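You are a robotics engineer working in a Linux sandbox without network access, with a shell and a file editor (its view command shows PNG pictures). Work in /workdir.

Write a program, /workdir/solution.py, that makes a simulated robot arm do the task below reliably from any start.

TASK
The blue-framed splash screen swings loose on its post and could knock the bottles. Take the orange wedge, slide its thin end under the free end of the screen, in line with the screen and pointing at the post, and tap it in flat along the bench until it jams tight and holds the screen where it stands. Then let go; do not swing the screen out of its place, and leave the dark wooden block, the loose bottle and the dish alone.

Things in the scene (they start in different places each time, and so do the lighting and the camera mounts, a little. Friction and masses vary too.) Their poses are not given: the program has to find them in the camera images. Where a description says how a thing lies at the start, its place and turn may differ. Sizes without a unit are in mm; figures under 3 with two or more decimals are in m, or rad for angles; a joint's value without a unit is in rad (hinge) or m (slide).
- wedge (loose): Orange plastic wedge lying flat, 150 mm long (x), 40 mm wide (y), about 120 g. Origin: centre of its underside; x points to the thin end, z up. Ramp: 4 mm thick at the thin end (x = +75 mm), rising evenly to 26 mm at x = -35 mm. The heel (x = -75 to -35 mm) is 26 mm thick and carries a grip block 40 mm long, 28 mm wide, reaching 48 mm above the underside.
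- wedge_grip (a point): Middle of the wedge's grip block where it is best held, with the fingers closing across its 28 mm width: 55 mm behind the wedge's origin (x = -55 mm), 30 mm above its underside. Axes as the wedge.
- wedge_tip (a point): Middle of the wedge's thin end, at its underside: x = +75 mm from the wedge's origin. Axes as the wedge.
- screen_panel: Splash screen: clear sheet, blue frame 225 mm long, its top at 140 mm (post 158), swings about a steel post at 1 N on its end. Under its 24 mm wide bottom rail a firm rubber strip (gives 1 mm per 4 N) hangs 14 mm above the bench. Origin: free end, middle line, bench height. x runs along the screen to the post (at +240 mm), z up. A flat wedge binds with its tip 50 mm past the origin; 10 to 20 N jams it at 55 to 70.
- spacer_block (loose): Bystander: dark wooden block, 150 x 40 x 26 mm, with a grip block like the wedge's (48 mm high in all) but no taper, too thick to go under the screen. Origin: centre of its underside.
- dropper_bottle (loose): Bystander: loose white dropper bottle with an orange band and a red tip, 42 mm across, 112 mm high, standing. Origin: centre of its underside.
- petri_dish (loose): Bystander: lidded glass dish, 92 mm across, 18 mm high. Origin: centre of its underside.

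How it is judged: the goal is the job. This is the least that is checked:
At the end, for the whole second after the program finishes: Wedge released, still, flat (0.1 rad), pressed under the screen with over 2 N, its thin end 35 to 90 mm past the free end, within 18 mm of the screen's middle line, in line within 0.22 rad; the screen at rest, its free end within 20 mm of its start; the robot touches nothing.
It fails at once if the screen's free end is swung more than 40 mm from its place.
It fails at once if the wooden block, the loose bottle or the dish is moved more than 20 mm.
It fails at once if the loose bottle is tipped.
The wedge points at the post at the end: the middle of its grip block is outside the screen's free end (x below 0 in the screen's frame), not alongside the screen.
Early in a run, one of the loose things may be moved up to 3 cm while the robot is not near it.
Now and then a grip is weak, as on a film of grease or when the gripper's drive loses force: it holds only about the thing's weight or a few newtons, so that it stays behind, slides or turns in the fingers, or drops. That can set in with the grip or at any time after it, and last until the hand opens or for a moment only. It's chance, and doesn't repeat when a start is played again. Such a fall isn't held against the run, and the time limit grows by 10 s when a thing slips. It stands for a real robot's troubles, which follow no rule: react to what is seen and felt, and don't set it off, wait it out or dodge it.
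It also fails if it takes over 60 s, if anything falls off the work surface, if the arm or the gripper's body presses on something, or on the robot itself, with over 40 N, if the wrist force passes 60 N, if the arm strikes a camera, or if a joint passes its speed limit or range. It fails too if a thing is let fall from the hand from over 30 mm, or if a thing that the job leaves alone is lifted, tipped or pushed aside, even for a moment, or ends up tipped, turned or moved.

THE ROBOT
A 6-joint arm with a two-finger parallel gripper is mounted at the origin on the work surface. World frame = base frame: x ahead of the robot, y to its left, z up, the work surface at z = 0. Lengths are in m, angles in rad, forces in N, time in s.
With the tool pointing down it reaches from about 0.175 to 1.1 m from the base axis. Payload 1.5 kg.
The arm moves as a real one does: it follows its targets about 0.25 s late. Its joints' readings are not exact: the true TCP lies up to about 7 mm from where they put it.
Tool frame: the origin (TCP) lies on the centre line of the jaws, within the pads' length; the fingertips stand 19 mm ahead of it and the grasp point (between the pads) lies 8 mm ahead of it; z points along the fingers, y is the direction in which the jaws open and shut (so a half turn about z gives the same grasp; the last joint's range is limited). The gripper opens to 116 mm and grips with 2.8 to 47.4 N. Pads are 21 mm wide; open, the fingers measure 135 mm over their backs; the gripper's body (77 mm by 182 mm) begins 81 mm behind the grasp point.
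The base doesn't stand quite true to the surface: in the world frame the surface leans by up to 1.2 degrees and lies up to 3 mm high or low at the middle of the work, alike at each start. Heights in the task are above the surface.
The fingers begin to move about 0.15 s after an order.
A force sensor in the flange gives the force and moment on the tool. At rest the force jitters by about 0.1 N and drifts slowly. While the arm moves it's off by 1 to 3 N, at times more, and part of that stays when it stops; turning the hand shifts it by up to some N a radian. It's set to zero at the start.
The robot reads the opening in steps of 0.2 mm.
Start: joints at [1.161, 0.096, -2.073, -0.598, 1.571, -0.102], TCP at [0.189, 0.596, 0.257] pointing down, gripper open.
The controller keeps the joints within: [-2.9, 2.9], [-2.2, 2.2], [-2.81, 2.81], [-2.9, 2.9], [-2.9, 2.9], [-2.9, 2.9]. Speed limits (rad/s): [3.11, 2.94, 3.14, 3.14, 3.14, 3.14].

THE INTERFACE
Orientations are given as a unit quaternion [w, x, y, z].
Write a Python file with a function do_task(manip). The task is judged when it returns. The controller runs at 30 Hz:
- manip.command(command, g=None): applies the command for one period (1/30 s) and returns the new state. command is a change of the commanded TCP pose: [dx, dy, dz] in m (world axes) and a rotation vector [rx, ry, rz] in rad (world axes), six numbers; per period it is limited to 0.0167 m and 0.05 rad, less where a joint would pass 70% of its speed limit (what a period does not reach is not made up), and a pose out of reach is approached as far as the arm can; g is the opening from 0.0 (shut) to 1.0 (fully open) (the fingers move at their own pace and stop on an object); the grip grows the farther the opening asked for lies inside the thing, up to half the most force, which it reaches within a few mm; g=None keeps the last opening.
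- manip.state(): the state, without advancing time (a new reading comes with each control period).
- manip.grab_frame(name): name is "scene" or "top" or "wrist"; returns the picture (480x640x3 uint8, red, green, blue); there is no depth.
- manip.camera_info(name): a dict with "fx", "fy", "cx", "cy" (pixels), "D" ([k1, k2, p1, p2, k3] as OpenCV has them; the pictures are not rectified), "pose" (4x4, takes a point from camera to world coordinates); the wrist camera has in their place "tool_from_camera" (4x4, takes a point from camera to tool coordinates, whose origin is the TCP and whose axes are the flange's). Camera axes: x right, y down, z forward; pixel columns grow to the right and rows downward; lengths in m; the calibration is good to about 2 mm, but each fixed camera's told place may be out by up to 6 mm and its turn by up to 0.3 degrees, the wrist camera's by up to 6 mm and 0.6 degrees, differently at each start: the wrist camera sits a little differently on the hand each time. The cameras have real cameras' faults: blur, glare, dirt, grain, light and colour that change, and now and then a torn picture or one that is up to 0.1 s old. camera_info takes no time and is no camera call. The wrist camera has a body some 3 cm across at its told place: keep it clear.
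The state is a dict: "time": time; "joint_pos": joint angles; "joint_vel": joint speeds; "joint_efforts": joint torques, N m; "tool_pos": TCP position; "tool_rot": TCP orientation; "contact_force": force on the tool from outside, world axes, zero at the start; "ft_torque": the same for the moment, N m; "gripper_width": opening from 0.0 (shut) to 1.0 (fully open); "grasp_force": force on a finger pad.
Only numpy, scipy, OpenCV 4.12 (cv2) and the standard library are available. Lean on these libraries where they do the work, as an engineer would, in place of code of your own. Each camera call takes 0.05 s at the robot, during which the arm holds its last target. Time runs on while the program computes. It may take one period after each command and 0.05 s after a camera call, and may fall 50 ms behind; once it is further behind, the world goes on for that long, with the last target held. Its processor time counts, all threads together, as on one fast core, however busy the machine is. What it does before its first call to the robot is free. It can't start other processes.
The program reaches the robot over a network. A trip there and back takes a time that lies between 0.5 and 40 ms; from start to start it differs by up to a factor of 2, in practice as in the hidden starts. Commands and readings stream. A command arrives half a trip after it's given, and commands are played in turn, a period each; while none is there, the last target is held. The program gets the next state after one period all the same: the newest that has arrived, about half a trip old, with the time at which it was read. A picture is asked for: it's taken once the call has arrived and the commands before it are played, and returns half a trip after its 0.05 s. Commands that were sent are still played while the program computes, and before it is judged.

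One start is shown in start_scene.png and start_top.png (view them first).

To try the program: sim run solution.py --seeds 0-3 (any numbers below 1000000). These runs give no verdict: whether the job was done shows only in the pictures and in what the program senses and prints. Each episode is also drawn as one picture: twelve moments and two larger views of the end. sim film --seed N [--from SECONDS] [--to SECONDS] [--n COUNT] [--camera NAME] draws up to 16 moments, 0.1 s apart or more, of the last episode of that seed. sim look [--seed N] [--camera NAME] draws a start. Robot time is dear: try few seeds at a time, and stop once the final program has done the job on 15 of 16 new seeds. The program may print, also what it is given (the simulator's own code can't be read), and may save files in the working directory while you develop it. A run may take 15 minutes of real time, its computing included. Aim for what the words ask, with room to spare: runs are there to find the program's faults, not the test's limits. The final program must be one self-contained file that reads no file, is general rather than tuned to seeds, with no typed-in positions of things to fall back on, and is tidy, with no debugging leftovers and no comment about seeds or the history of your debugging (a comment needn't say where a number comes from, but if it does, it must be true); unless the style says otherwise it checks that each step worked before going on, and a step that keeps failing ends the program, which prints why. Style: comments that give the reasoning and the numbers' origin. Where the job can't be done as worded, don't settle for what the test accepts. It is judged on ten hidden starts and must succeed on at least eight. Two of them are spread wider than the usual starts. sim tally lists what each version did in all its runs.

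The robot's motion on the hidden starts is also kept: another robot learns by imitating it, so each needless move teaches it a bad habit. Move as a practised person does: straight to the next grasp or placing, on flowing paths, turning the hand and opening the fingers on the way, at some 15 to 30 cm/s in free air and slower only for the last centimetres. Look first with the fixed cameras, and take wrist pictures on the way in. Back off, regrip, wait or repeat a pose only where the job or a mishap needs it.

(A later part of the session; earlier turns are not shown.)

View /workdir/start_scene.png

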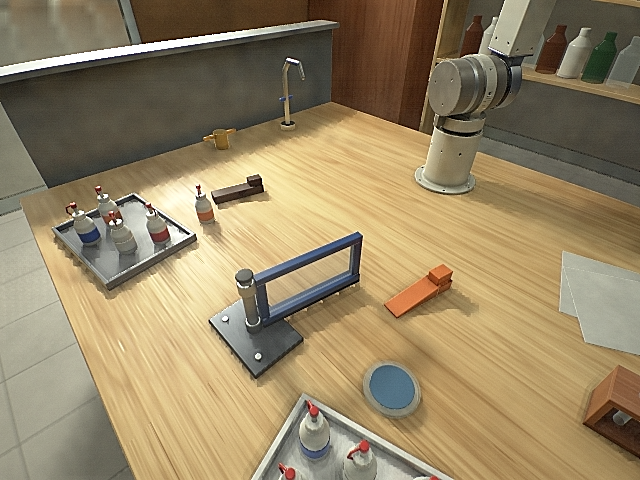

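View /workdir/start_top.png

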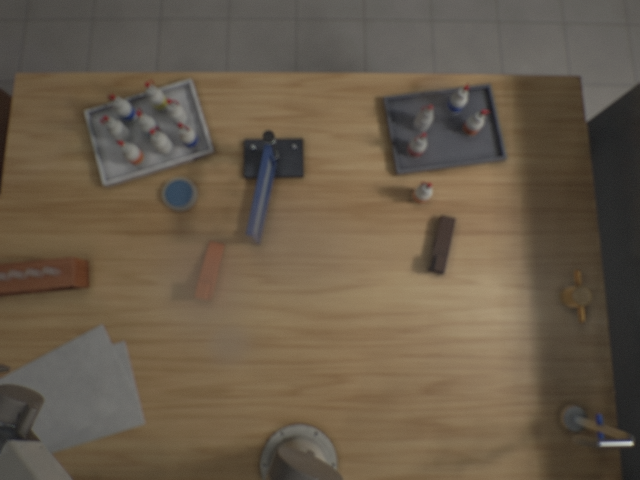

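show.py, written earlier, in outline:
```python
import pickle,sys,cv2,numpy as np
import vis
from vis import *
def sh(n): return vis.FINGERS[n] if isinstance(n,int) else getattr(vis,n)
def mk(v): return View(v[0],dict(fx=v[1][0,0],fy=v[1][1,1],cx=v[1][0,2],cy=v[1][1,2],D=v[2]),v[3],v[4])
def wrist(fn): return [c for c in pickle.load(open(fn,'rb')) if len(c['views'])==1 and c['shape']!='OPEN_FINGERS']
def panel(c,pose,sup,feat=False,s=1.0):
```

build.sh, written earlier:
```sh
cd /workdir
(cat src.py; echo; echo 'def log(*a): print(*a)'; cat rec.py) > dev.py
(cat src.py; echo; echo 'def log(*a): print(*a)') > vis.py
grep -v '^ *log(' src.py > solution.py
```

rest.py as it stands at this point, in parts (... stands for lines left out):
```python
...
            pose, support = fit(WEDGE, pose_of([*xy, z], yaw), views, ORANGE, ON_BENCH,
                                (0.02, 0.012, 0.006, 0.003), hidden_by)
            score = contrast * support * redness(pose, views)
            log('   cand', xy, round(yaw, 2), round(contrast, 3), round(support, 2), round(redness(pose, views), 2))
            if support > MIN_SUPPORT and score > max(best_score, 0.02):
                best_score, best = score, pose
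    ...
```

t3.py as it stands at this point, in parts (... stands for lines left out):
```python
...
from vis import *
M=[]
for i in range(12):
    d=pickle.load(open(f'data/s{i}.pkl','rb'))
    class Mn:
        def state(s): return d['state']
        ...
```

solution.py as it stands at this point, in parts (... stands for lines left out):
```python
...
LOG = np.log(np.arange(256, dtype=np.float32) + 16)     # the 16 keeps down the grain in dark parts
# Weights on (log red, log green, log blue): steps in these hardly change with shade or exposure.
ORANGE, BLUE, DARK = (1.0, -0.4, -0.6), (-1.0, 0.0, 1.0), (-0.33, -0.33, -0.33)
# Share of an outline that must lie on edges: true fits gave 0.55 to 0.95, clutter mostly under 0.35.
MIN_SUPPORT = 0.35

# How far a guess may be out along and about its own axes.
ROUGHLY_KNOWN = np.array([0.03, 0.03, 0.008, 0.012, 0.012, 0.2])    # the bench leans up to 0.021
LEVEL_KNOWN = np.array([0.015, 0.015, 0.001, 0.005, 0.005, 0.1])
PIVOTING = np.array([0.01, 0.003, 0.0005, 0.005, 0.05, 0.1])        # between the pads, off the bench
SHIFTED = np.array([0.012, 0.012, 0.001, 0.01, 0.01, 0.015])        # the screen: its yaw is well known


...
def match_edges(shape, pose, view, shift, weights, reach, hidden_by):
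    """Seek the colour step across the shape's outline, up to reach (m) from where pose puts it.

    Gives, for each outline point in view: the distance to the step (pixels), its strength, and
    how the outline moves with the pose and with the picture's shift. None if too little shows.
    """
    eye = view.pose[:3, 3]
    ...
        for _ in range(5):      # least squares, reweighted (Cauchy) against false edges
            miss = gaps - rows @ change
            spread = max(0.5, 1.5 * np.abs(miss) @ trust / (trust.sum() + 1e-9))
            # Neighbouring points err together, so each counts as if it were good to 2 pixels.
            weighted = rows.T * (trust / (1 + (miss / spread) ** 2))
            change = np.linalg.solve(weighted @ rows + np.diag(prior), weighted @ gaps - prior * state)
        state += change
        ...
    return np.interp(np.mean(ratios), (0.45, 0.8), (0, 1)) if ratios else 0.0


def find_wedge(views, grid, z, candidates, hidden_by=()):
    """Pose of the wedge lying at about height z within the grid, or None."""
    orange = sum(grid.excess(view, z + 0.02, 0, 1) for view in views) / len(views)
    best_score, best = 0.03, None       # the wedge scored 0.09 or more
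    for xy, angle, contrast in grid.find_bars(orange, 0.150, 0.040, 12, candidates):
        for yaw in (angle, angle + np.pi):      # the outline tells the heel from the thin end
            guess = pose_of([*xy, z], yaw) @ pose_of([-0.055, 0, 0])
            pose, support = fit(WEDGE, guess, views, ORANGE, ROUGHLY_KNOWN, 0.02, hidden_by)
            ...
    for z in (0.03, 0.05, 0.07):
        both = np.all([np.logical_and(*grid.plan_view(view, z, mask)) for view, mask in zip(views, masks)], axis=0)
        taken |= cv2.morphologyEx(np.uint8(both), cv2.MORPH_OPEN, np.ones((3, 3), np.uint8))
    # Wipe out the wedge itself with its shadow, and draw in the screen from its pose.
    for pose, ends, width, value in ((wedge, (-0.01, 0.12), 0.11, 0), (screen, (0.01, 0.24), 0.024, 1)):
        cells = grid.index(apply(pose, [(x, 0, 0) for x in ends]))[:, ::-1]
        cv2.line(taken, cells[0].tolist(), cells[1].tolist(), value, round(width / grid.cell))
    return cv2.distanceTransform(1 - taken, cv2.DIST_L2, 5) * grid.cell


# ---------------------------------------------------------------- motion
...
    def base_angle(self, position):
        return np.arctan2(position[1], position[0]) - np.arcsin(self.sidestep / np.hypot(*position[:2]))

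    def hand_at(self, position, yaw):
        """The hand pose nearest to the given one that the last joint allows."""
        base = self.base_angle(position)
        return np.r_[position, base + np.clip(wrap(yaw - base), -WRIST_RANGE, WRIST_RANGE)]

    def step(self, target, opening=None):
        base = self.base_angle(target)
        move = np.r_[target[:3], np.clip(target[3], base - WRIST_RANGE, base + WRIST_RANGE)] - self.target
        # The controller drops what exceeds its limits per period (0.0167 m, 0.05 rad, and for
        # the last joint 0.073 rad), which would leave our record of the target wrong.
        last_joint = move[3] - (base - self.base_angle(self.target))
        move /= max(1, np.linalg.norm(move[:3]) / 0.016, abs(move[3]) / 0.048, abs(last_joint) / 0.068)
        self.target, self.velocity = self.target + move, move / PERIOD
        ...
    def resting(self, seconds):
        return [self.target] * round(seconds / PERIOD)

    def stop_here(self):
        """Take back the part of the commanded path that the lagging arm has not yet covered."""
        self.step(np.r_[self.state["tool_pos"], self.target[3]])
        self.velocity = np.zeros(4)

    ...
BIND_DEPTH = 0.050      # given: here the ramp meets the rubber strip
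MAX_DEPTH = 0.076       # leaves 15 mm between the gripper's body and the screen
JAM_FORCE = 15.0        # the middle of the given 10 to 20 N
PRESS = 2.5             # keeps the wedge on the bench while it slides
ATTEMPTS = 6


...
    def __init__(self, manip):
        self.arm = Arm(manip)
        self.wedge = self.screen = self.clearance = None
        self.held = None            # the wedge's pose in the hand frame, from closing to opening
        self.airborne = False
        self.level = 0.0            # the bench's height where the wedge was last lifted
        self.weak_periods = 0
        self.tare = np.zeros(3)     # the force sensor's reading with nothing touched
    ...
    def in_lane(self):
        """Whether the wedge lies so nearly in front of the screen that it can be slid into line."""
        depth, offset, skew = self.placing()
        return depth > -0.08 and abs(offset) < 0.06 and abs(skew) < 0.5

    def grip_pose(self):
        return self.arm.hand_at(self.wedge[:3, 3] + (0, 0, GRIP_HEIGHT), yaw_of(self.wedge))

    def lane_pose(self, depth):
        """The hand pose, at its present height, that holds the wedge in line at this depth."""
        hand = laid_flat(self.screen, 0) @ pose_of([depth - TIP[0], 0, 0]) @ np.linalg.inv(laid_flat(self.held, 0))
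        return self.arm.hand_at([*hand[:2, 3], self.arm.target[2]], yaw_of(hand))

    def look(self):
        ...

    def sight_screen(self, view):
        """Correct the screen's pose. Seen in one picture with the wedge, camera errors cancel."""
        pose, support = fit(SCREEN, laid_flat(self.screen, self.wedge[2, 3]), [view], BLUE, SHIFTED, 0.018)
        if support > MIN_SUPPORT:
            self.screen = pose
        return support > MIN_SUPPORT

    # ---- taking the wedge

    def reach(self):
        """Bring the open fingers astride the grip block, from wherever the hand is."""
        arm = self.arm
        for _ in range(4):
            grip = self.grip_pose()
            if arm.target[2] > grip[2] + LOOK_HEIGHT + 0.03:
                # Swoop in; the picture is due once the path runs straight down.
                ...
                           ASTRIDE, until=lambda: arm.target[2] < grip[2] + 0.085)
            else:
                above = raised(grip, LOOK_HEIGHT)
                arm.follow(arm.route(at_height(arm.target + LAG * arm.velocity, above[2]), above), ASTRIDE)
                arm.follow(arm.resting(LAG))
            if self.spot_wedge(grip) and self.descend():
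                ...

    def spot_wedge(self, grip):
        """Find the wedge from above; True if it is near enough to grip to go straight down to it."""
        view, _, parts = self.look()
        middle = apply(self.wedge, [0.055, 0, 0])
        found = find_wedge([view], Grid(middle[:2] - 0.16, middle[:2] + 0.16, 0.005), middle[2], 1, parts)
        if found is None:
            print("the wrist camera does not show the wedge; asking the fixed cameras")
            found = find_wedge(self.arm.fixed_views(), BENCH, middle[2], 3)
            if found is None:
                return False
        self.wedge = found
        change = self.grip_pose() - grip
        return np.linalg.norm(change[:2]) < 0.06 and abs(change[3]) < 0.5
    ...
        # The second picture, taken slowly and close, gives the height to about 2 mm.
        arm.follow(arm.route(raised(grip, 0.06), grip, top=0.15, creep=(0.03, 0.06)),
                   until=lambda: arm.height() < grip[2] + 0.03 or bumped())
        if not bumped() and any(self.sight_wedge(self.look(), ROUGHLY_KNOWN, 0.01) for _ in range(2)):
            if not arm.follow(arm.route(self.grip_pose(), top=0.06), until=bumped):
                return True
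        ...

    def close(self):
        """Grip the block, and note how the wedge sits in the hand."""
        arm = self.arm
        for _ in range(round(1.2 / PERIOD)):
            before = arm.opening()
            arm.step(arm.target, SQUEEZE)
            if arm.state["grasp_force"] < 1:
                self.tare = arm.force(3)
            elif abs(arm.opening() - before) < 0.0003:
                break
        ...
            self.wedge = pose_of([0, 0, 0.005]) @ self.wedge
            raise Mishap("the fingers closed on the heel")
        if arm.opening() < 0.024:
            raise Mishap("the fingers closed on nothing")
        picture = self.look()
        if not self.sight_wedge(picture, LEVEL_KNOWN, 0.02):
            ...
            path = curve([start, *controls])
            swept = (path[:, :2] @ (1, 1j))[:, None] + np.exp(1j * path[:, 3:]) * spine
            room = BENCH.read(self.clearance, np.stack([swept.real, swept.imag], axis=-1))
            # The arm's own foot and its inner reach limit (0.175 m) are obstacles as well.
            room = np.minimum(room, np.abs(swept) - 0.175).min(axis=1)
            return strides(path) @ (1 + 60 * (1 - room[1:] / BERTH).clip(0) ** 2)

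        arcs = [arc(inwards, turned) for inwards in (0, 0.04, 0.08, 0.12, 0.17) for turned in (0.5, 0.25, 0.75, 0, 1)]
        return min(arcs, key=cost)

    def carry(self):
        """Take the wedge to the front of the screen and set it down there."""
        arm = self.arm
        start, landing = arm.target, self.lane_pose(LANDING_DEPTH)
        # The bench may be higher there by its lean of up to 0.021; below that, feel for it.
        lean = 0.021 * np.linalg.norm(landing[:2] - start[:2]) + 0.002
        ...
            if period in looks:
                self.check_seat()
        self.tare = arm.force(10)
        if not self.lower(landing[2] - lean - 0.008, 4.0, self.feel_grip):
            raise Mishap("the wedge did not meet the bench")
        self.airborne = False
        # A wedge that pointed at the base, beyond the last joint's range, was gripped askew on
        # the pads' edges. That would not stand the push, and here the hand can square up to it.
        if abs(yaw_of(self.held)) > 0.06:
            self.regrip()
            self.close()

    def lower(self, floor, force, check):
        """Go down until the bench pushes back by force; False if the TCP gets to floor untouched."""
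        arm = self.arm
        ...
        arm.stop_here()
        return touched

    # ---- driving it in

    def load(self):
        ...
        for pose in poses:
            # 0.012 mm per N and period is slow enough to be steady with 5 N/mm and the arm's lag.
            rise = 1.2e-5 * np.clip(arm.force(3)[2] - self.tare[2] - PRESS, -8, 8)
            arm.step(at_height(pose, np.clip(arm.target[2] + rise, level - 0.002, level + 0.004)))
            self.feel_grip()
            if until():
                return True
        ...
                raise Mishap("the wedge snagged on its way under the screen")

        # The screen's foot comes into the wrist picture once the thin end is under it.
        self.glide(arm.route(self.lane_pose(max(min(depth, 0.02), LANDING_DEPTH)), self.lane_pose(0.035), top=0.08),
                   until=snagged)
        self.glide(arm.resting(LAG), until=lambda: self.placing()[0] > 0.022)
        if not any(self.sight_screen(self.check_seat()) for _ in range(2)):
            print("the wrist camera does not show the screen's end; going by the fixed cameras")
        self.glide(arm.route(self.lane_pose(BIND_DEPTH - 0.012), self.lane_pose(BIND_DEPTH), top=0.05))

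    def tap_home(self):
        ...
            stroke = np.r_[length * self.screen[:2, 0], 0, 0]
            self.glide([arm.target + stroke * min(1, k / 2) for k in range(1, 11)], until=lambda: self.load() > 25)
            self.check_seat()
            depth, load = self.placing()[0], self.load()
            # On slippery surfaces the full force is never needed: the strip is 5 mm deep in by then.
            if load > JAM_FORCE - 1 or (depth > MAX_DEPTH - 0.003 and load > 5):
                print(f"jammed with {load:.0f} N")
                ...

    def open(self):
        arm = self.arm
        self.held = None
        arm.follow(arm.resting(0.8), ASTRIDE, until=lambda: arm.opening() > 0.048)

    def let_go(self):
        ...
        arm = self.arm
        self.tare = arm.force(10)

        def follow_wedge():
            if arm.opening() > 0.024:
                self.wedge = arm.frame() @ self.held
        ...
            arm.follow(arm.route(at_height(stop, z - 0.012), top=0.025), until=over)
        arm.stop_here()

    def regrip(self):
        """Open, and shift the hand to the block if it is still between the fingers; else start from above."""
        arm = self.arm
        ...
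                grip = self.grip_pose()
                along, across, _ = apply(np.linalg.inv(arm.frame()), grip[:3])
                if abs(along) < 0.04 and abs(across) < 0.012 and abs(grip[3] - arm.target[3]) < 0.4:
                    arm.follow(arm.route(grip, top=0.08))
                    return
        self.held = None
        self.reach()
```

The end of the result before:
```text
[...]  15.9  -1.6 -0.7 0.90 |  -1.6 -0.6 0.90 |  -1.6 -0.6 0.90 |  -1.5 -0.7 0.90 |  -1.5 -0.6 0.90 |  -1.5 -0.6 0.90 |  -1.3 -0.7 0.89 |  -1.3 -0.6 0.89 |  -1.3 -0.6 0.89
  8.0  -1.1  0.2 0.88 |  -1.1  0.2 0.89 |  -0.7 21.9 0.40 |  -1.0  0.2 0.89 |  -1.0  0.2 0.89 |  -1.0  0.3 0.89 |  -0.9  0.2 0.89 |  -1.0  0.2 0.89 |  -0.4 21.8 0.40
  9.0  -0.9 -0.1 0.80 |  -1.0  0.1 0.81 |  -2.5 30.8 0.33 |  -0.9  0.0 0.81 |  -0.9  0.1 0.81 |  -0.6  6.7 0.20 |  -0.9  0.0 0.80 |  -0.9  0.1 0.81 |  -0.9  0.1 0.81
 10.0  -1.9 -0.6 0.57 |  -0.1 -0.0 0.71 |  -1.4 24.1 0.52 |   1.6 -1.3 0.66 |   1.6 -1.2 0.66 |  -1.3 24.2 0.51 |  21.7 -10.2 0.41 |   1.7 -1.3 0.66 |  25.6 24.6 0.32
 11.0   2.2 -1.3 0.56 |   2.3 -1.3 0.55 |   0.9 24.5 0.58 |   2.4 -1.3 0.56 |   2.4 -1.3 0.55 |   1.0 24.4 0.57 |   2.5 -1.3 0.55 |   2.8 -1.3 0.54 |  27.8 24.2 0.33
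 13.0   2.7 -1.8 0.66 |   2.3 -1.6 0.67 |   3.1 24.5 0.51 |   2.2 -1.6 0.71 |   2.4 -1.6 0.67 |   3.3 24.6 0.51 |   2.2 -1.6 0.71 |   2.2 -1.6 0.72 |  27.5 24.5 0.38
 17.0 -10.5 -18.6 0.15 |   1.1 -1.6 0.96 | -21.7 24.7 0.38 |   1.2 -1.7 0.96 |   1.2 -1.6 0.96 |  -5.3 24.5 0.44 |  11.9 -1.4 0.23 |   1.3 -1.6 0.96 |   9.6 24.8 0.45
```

```bash
cd /workdir; python3 - <<'E'
s=open('src.py').read()
def R(a,b):
    global s
    assert s.count(a)==1,(s.count(a),a); s=s.replace(a,b)
R("# Share of an outline that must lie on edges: true fits gave 0.55 to 0.95, clutter mostly under 0.35.\nMIN_SUPPORT = 0.35",
  "MIN_SUPPORT = 0.45      # share of an outline that must lie on edges; true fits mostly reach 0.6 to 0.95")
R("[0.012, 0.012, 0.001, 0.01, 0.01, 0.015])    ","[0.012, 0.012, 0.001, 0.005, 0.005, 0.01])   ")
R("""the distance to the step (pixels), its strength, and
    how the outline moves with the pose and with the picture's shift. None if too little shows.""",
"""the distance to the step, its strength, and how the
    outline moves with the pose and with the picture's shift. None if too little shows.
    Distances count in step widths (side), which is about how well one point can be trusted.""")
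R("            # Neighbouring points err together, so each counts as if it were good to 2 pixels.\n","")
R('''def find_wedge(views, grid, z, candidates, hidden_by=()):
    """Pose of the wedge lying at about height z within the grid, or None."""''',
'''def find_wedge(views, grid, z, candidates, hidden_by=(), heading=None):
    """Pose of the wedge lying at about height z within the grid, or None.

    The outline tells the heel from the thin end; in a close call an earlier heading decides.
    """''')
R("(angle, angle + np.pi):      # the outline tells the heel from the thin end","(angle, angle + np.pi):")
R("            log('    cand'","            if heading is not None and np.cos(yaw - heading) > 0:\n                score *= 1.06\n            log('    cand'")
R('''    # Wipe out the wedge itself with its shadow, and draw in the screen from its pose.
    for pose, ends, width, value in ((wedge, (-0.01, 0.12), 0.11, 0), (screen, (0.01, 0.24), 0.024, 1)):
        cells = grid.index(apply(pose, [(x, 0, 0) for x in ends]))[:, ::-1]
        cv2.line(taken, cells[0].tolist(), cells[1].tolist(), value, round(width / grid.cell))
    return cv2.distanceTransform(1 - taken, cv2.DIST_L2, 5) * grid.cell
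''','''
    def distance(cells):
        return cv2.distanceTransform(np.uint8(cells == 0), cv2.DIST_L2, 5) * grid.cell

    def distance_to_axis(pose, length):
        ends = grid.index(apply(pose, [(0, 0, 0), (length, 0, 0)]))[:, ::-1].tolist()
        return distance(cv2.line(np.zeros(grid.size, np.uint8), *ends, 1))

    # The wedge with its shadow is no obstacle. The screen is taken from its pose, and may be
    # passed 20 mm closer than the loose things, which may have been moved meanwhile.
    to_screen = distance_to_axis(screen, 0.24)
    taken[(distance_to_axis(wedge, TIP[0]) < 0.055) | (to_screen < 0.045)] = 0
    return np.minimum(distance(taken), to_screen + 0.02)
''')
R('''    def hand_at(self''','''    def inner_reach(self, z):
        """The least distance from the base axis at which the hand can point down at height z.

        The elbow's limit keeps the TCP out of a ring; its section, from a fit of logged joint
        angles to TCP positions, is a circle of 0.165 m radius (3 mm are added) about (0.169, 0.066).
        """
        return np.hypot(0.169 + np.sqrt(np.maximum(0, 0.168 ** 2 - (z - 0.066) ** 2)), self.sidestep)

    def hand_at(self''')
R('''        base = self.base_angle(target)
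        move = np.r_[target[:3], np.clip(target[3], base - WRIST_RANGE, base + WRIST_RANGE)] - self.target
        # The controller drops what exceeds its limits per period (0.0167 m, 0.05 rad, and for
        # the last joint 0.073 rad), which would leave our record of the target wrong.
''','''        """Command one period's motion towards target.

        The controller drops what it cannot do, which would leave our record of the target wrong.
        So stay within reach, and within its 0.0167 m, 0.05 rad and (last joint) 0.073 rad a period.
        """
        xy = target[:2] * max(1, self.inner_reach(target[2]) / np.hypot(*target[:2]))
        base = self.base_angle(xy)
        move = np.r_[xy, target[2], np.clip(target[3], base - WRIST_RANGE, base + WRIST_RANGE)] - self.target
''')
R("PRESS = 2.5  ","PRESS = 1.5  ")
R("ATTEMPTS = 6","ATTEMPTS = 5")
R("abs(offset) < 0.06 and abs(skew) < 0.5\n","""abs(offset) < 0.07 and abs(skew) < 0.5

    def under_screen(self):
        return self.in_lane() and self.placing()[0] > 0
""")
R('''    def lane_pose(self, depth):
        """The hand pose, at its present height, that holds the wedge in line at this depth."""
        hand = laid_flat(self.screen, 0) @ pose_of([depth - TIP[0], 0, 0]) @ np.linalg.inv(laid_flat(self.held, 0))
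''','''    def lane_pose(self, depth, offset=0.0):
        """The hand pose, at its present height, that holds the wedge in line at this depth."""
        wedge = laid_flat(self.screen, 0) @ pose_of([depth - TIP[0], offset, 0])
        hand = wedge @ np.linalg.inv(laid_flat(self.held, 0))
''')
R('''        pose, support = fit(SCREEN, laid_flat(self.screen, self.wedge[2, 3]), [view], BLUE, SHIFTED, 0.018)
        if support > MIN_SUPPORT:
            self.screen = pose
        return support > MIN_SUPPORT
''','''        # Little of it shows, and its end mirrors the wedge, so several starts are tried.
        guess = laid_flat(self.screen, self.wedge[2, 3])
        starts = [(0, 0, 0), (-0.01, 0, 0), (0.01, 0, 0), (0, -0.01, 0), (0, 0.01, 0)]
        pose, support = max((fit(SCREEN, guess @ pose_of(start), [view], BLUE, SHIFTED, 0.014) for start in starts),
                            key=lambda result: result[1])
        found = support > MIN_SUPPORT and np.linalg.norm(pose[:2, 3] - guess[:2, 3]) < 0.022
        log('screen', support, (np.linalg.inv(guess) @ pose)[:3, 3] * 1000)
        if found:
            self.screen = pose
        return found
''')
R("arm.route(at_height(arm.target + LAG * arm.velocity, above[2]), above)","arm.route(at_height(arm.target, above[2]), above)")
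R('''        view, _, parts = self.look()
        middle = apply(self.wedge, [0.055, 0, 0])
        found = find_wedge([view], Grid(middle[:2] - 0.16, middle[:2] + 0.16, 0.005), middle[2], 1, parts)
        if found is None:
            print("the wrist camera does not show the wedge; asking the fixed cameras")
            found = find_wedge(self.arm.fixed_views(), BENCH, middle[2], 3)
            if found is None:
                return False
''','''        picture = view, _, parts = self.look()
        if self.under_screen() and self.sight_wedge(picture, LEVEL_KNOWN, 0.025):
            return True
        middle = apply(self.wedge, [0.055, 0, 0])
        around = Grid(middle[:2] - 0.16, middle[:2] + 0.16, 0.005)
        found = find_wedge([view], around, middle[2], 1, parts, yaw_of(self.wedge))
        if found is None:
            print("the wrist camera does not show the wedge; asking the fixed cameras")
            found = find_wedge(self.arm.fixed_views(), BENCH, middle[2], 3)
            self.wedge = self.wedge if found is None else found
            return False
''')
R("        if not bumped() and any(self.sight_wedge(self.look(), ROUGHLY_KNOWN, 0.01) for _ in range(2)):",
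  "        sigma = LEVEL_KNOWN if self.under_screen() else ROUGHLY_KNOWN\n        if not bumped() and any(self.sight_wedge(self.look(), sigma, 0.01) for _ in range(2)):")
R("self.tare = arm.force(3)","self.tare = arm.force(6)")
R('''            raise Mishap("the fingers closed on nothing")''','''            self.wedge = self.wedge @ pose_of([0.11, 0, 0], np.pi)      # likely its ends were mixed up
            raise Mishap("the fingers closed on nothing")''')
R('''            # The arm's own foot and its inner reach limit (0.175 m) are obstacles as well.
            room = np.minimum(room, np.abs(swept) - 0.175).min(axis=1)
            return strides(path) @ (1 + 60 * (1 - room[1:] / BERTH).clip(0) ** 2)

        arcs = [arc(inwards, turned) for inwards in (0, 0.04, 0.08, 0.12, 0.17) for turned in (0.5, 0.25, 0.75, 0, 1)]
''','''            out_of_reach = (self.arm.inner_reach(path[:, 2]) - np.hypot(path[:, 0], path[:, 1])).clip(0)
            intrusion = (BERTH - room.min(axis=1)).clip(0) + 2 * out_of_reach
            return strides(path) @ (1 + 60 * (intrusion[1:] / BERTH) ** 2)

        arcs = [arc(inwards, turned) for inwards in (0, -0.03, 0.04, 0.08, 0.12, 0.17)
                for turned in (0.5, 0.25, 0.75, 0, 1)]
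''')
R('''    def carry(self):''','''    def landing_pose(self):
        """Where to set the wedge down: in front of the screen, if the arm can fold that far.

        With the screen too close to the base it goes down beside the free end, on the side it
        comes from, 20 mm clear; up to a depth of 30 mm the ramp still passes under sideways.
        """
        side = np.sign(apply(np.linalg.inv(self.screen), self.wedge[:3, 3])[1])
        for depth in np.arange(LANDING_DEPTH, 0.031, 0.005):
            hand = self.lane_pose(depth, 0.0 if depth < -0.019 else 0.052 * side)
            if np.hypot(*hand[:2]) > self.arm.inner_reach(hand[2]):
                return hand
        self.open()
        raise GiveUp("the screen's free end is too close to the base for the arm to reach in front of it")

    def carry(self):''')
R("start, landing = arm.target, self.lane_pose(LANDING_DEPTH)","start, landing = arm.target, self.landing_pose()")
R('''        if not self.lower(landing[2] - lean - 0.008, 4.0, self.feel_grip):
            raise Mishap("the wedge did not meet the bench")
        self.airborne = False
''','''        self.touch_down(landing[2] - lean - 0.008)
''')
a=s.index("    def lower(self"); b=s.index("    # ---- driving it in")
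s=s[:a]+'''    def touch_down(self, floor):
        arm = self.arm

        def touching():
            self.feel_grip()
            return arm.force()[2] - self.tare[2] > 3.5

        # Slowly, for the lagging arm is stiff (5 N/mm and more) and stops some 2 mm late.
        if not arm.follow(arm.route(at_height(arm.target, floor), top=0.016), until=touching):
            raise Mishap("the wedge did not meet the bench")
        arm.stop_here(0.0005)
        self.airborne = False
        log(arm.state['time'], 'touch', arm.target, arm.force() - self.tare)

'''+s[b:]
R('''    def stop_here(self):''','''    def stop_here(self, rise=0.0):''')
R("self.step(np.r_[self.state[\"tool_pos\"], self.target[3]])","self.step(raised(np.r_[self.state[\"tool_pos\"], self.target[3]], rise))")
R('''            arm.step(at_height(pose, np.clip(arm.target[2] + rise, level - 0.002, level + 0.004)))
''','''            # Pushing bends the arm down into the bench, by some 0.15 mm for each mm (from logs).
            if self.load() > 2.5:
                rise += 0.15 * max(0, (pose - arm.target)[:2] @ self.screen[:2, 0])
            arm.step(at_height(pose, np.clip(arm.target[2] + rise, level - 0.002, level + 0.004)))
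''')
R("self.lane_pose(max(min(depth, 0.02), LANDING_DEPTH)), self.lane_pose(0.035), top=0.08),\n                   until=snagged)",
  "self.lane_pose(np.clip(depth, LANDING_DEPTH, 0.02)), self.lane_pose(0.028), top=0.08),\n                   until=snagged)")
R("self.placing()[0] > 0.022","self.placing()[0] > 0.016")
R('''self.lane_pose(BIND_DEPTH - 0.012), self.lane_pose(BIND_DEPTH), top=0.05))''','''self.lane_pose(BIND_DEPTH - 0.018), self.lane_pose(BIND_DEPTH), top=0.05),
                   until=lambda: self.load() > 5)''')
R('''            depth, load = self.placing()[0], self.load()
''','''            # A hand that sits forward on the block is that much nearer the screen.
            depth, load = self.placing()[0] - min(0, self.held[0, 3]), self.load()
''')
R('''        self.held = None
        arm.follow(arm.resting(0.8)''','''        self.held = None
        arm.stop_here()     # or the arm, bent by its push, would spring forward
        arm.follow(arm.resting(0.8)''')
R('''        arm = self.arm
        if self.airborne and arm.opening() > 0.024:''','''        arm = self.arm
        arm.velocity = np.zeros(4)      # brake at once; the arm's own lag makes that smooth
        if self.airborne and arm.opening() > 0.024:''')
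a=s.index("        def follow_wedge():"); b=s.index("    def regrip(self)")
s=s[:a]+'''        def down():
            if arm.opening() < 0.024:
                return True
            self.wedge = arm.frame() @ self.held
            return arm.force(2)[2] - self.tare[2] > 8       # enough to turn a drooping wedge level

        # It may hang up to 16 mm lower than it was gripped, and the bench may lie 10 mm lower here.
        z = self.level + GRIP_HEIGHT
        if not arm.follow(arm.route(at_height(arm.target, min(arm.target[2], z + 0.024))), until=down):
            arm.follow(arm.route(at_height(arm.target, z - 0.014), top=0.022), until=down)
        arm.stop_here()

'''+s[b:]
R("arm.follow(arm.route(grip, top=0.08))\n","arm.follow(arm.route(grip, top=0.08))\n")
open('src.py','w').write(s)
E
sh build.sh; cat > t7.py <<'E'
from show import *
vis.log=lambda *a:None
P=[]
for i in range(12):
    d=pickle.load(open(f'data/s{i}.pkl','rb'))
    class Mn:
        def state(s): return d['state']
        def camera_info(s,n): return d[n+'_info']
        def grab_frame(s,n): return d[n]
    j=Job(Mn()); j.survey(); a=j.arm; a.target=j.grip_pose(); j.held=np.linalg.inv(pose_of(a.target[:3],a.target[3]))@j.wedge
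    e=j.landing_pose(); R=a.route(*j.plan_carry(raised(e,.01)))
    im=BENCH.plan_view(a.fixed_views()[1],.03,d['top'])[0]; im[j.clearance<.003]=(0,255,0); im=cv2.resize(im,None,fx=3,fy=3)
    px=lambda p:tuple(int(v) for v in (((p[:2]-BENCH.low)/BENCH.cell+.5)*3)[::-1])
    for h in R[::5]: cv2.line(im,px(h),px(apply(pose_of(h[:3],h[3])@j.held,TIP)),(255,255,0),1); cv2.circle(im,px(h),2,(255,0,0),-1)
    print(i,len(R)/30,np.hypot(R[:,0],R[:,1]).min(),yaw_of(j.wedge))
    P.append(im[::-1,::-1][100:540,160:800].copy())
sheet(P,3,'m1.png')
E
python3 t7.py
```

View /workdir/m1.png

```text
0 3.0 0.40583936827625944 2.875229429645347
1 2.433333333333333 0.4953211940293807 0.7546286269781037
2 1.7333333333333334 0.5077488365879024 0.4046278756893033
3 2.2333333333333334 0.3867611030843634 1.712370113701025
4 1.8333333333333333 0.4692972258171746 1.4119437001549557
5 2.2333333333333334 0.4951928125760672 -2.1706681682701565
6 2.9 0.3883775248204478 -2.4981986997606
7 2.7333333333333334 0.3535365446024238 2.1210452872331245
8 2.2 0.3407018382493319 2.080623714141506
9 4.166666666666667 0.3551413755538226 2.266158016634578
10 1.6666666666666667 0.44558681424537183 -0.7925844262227302
11 1.8666666666666667 0.5226134979966034 -1.368977805369396
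```

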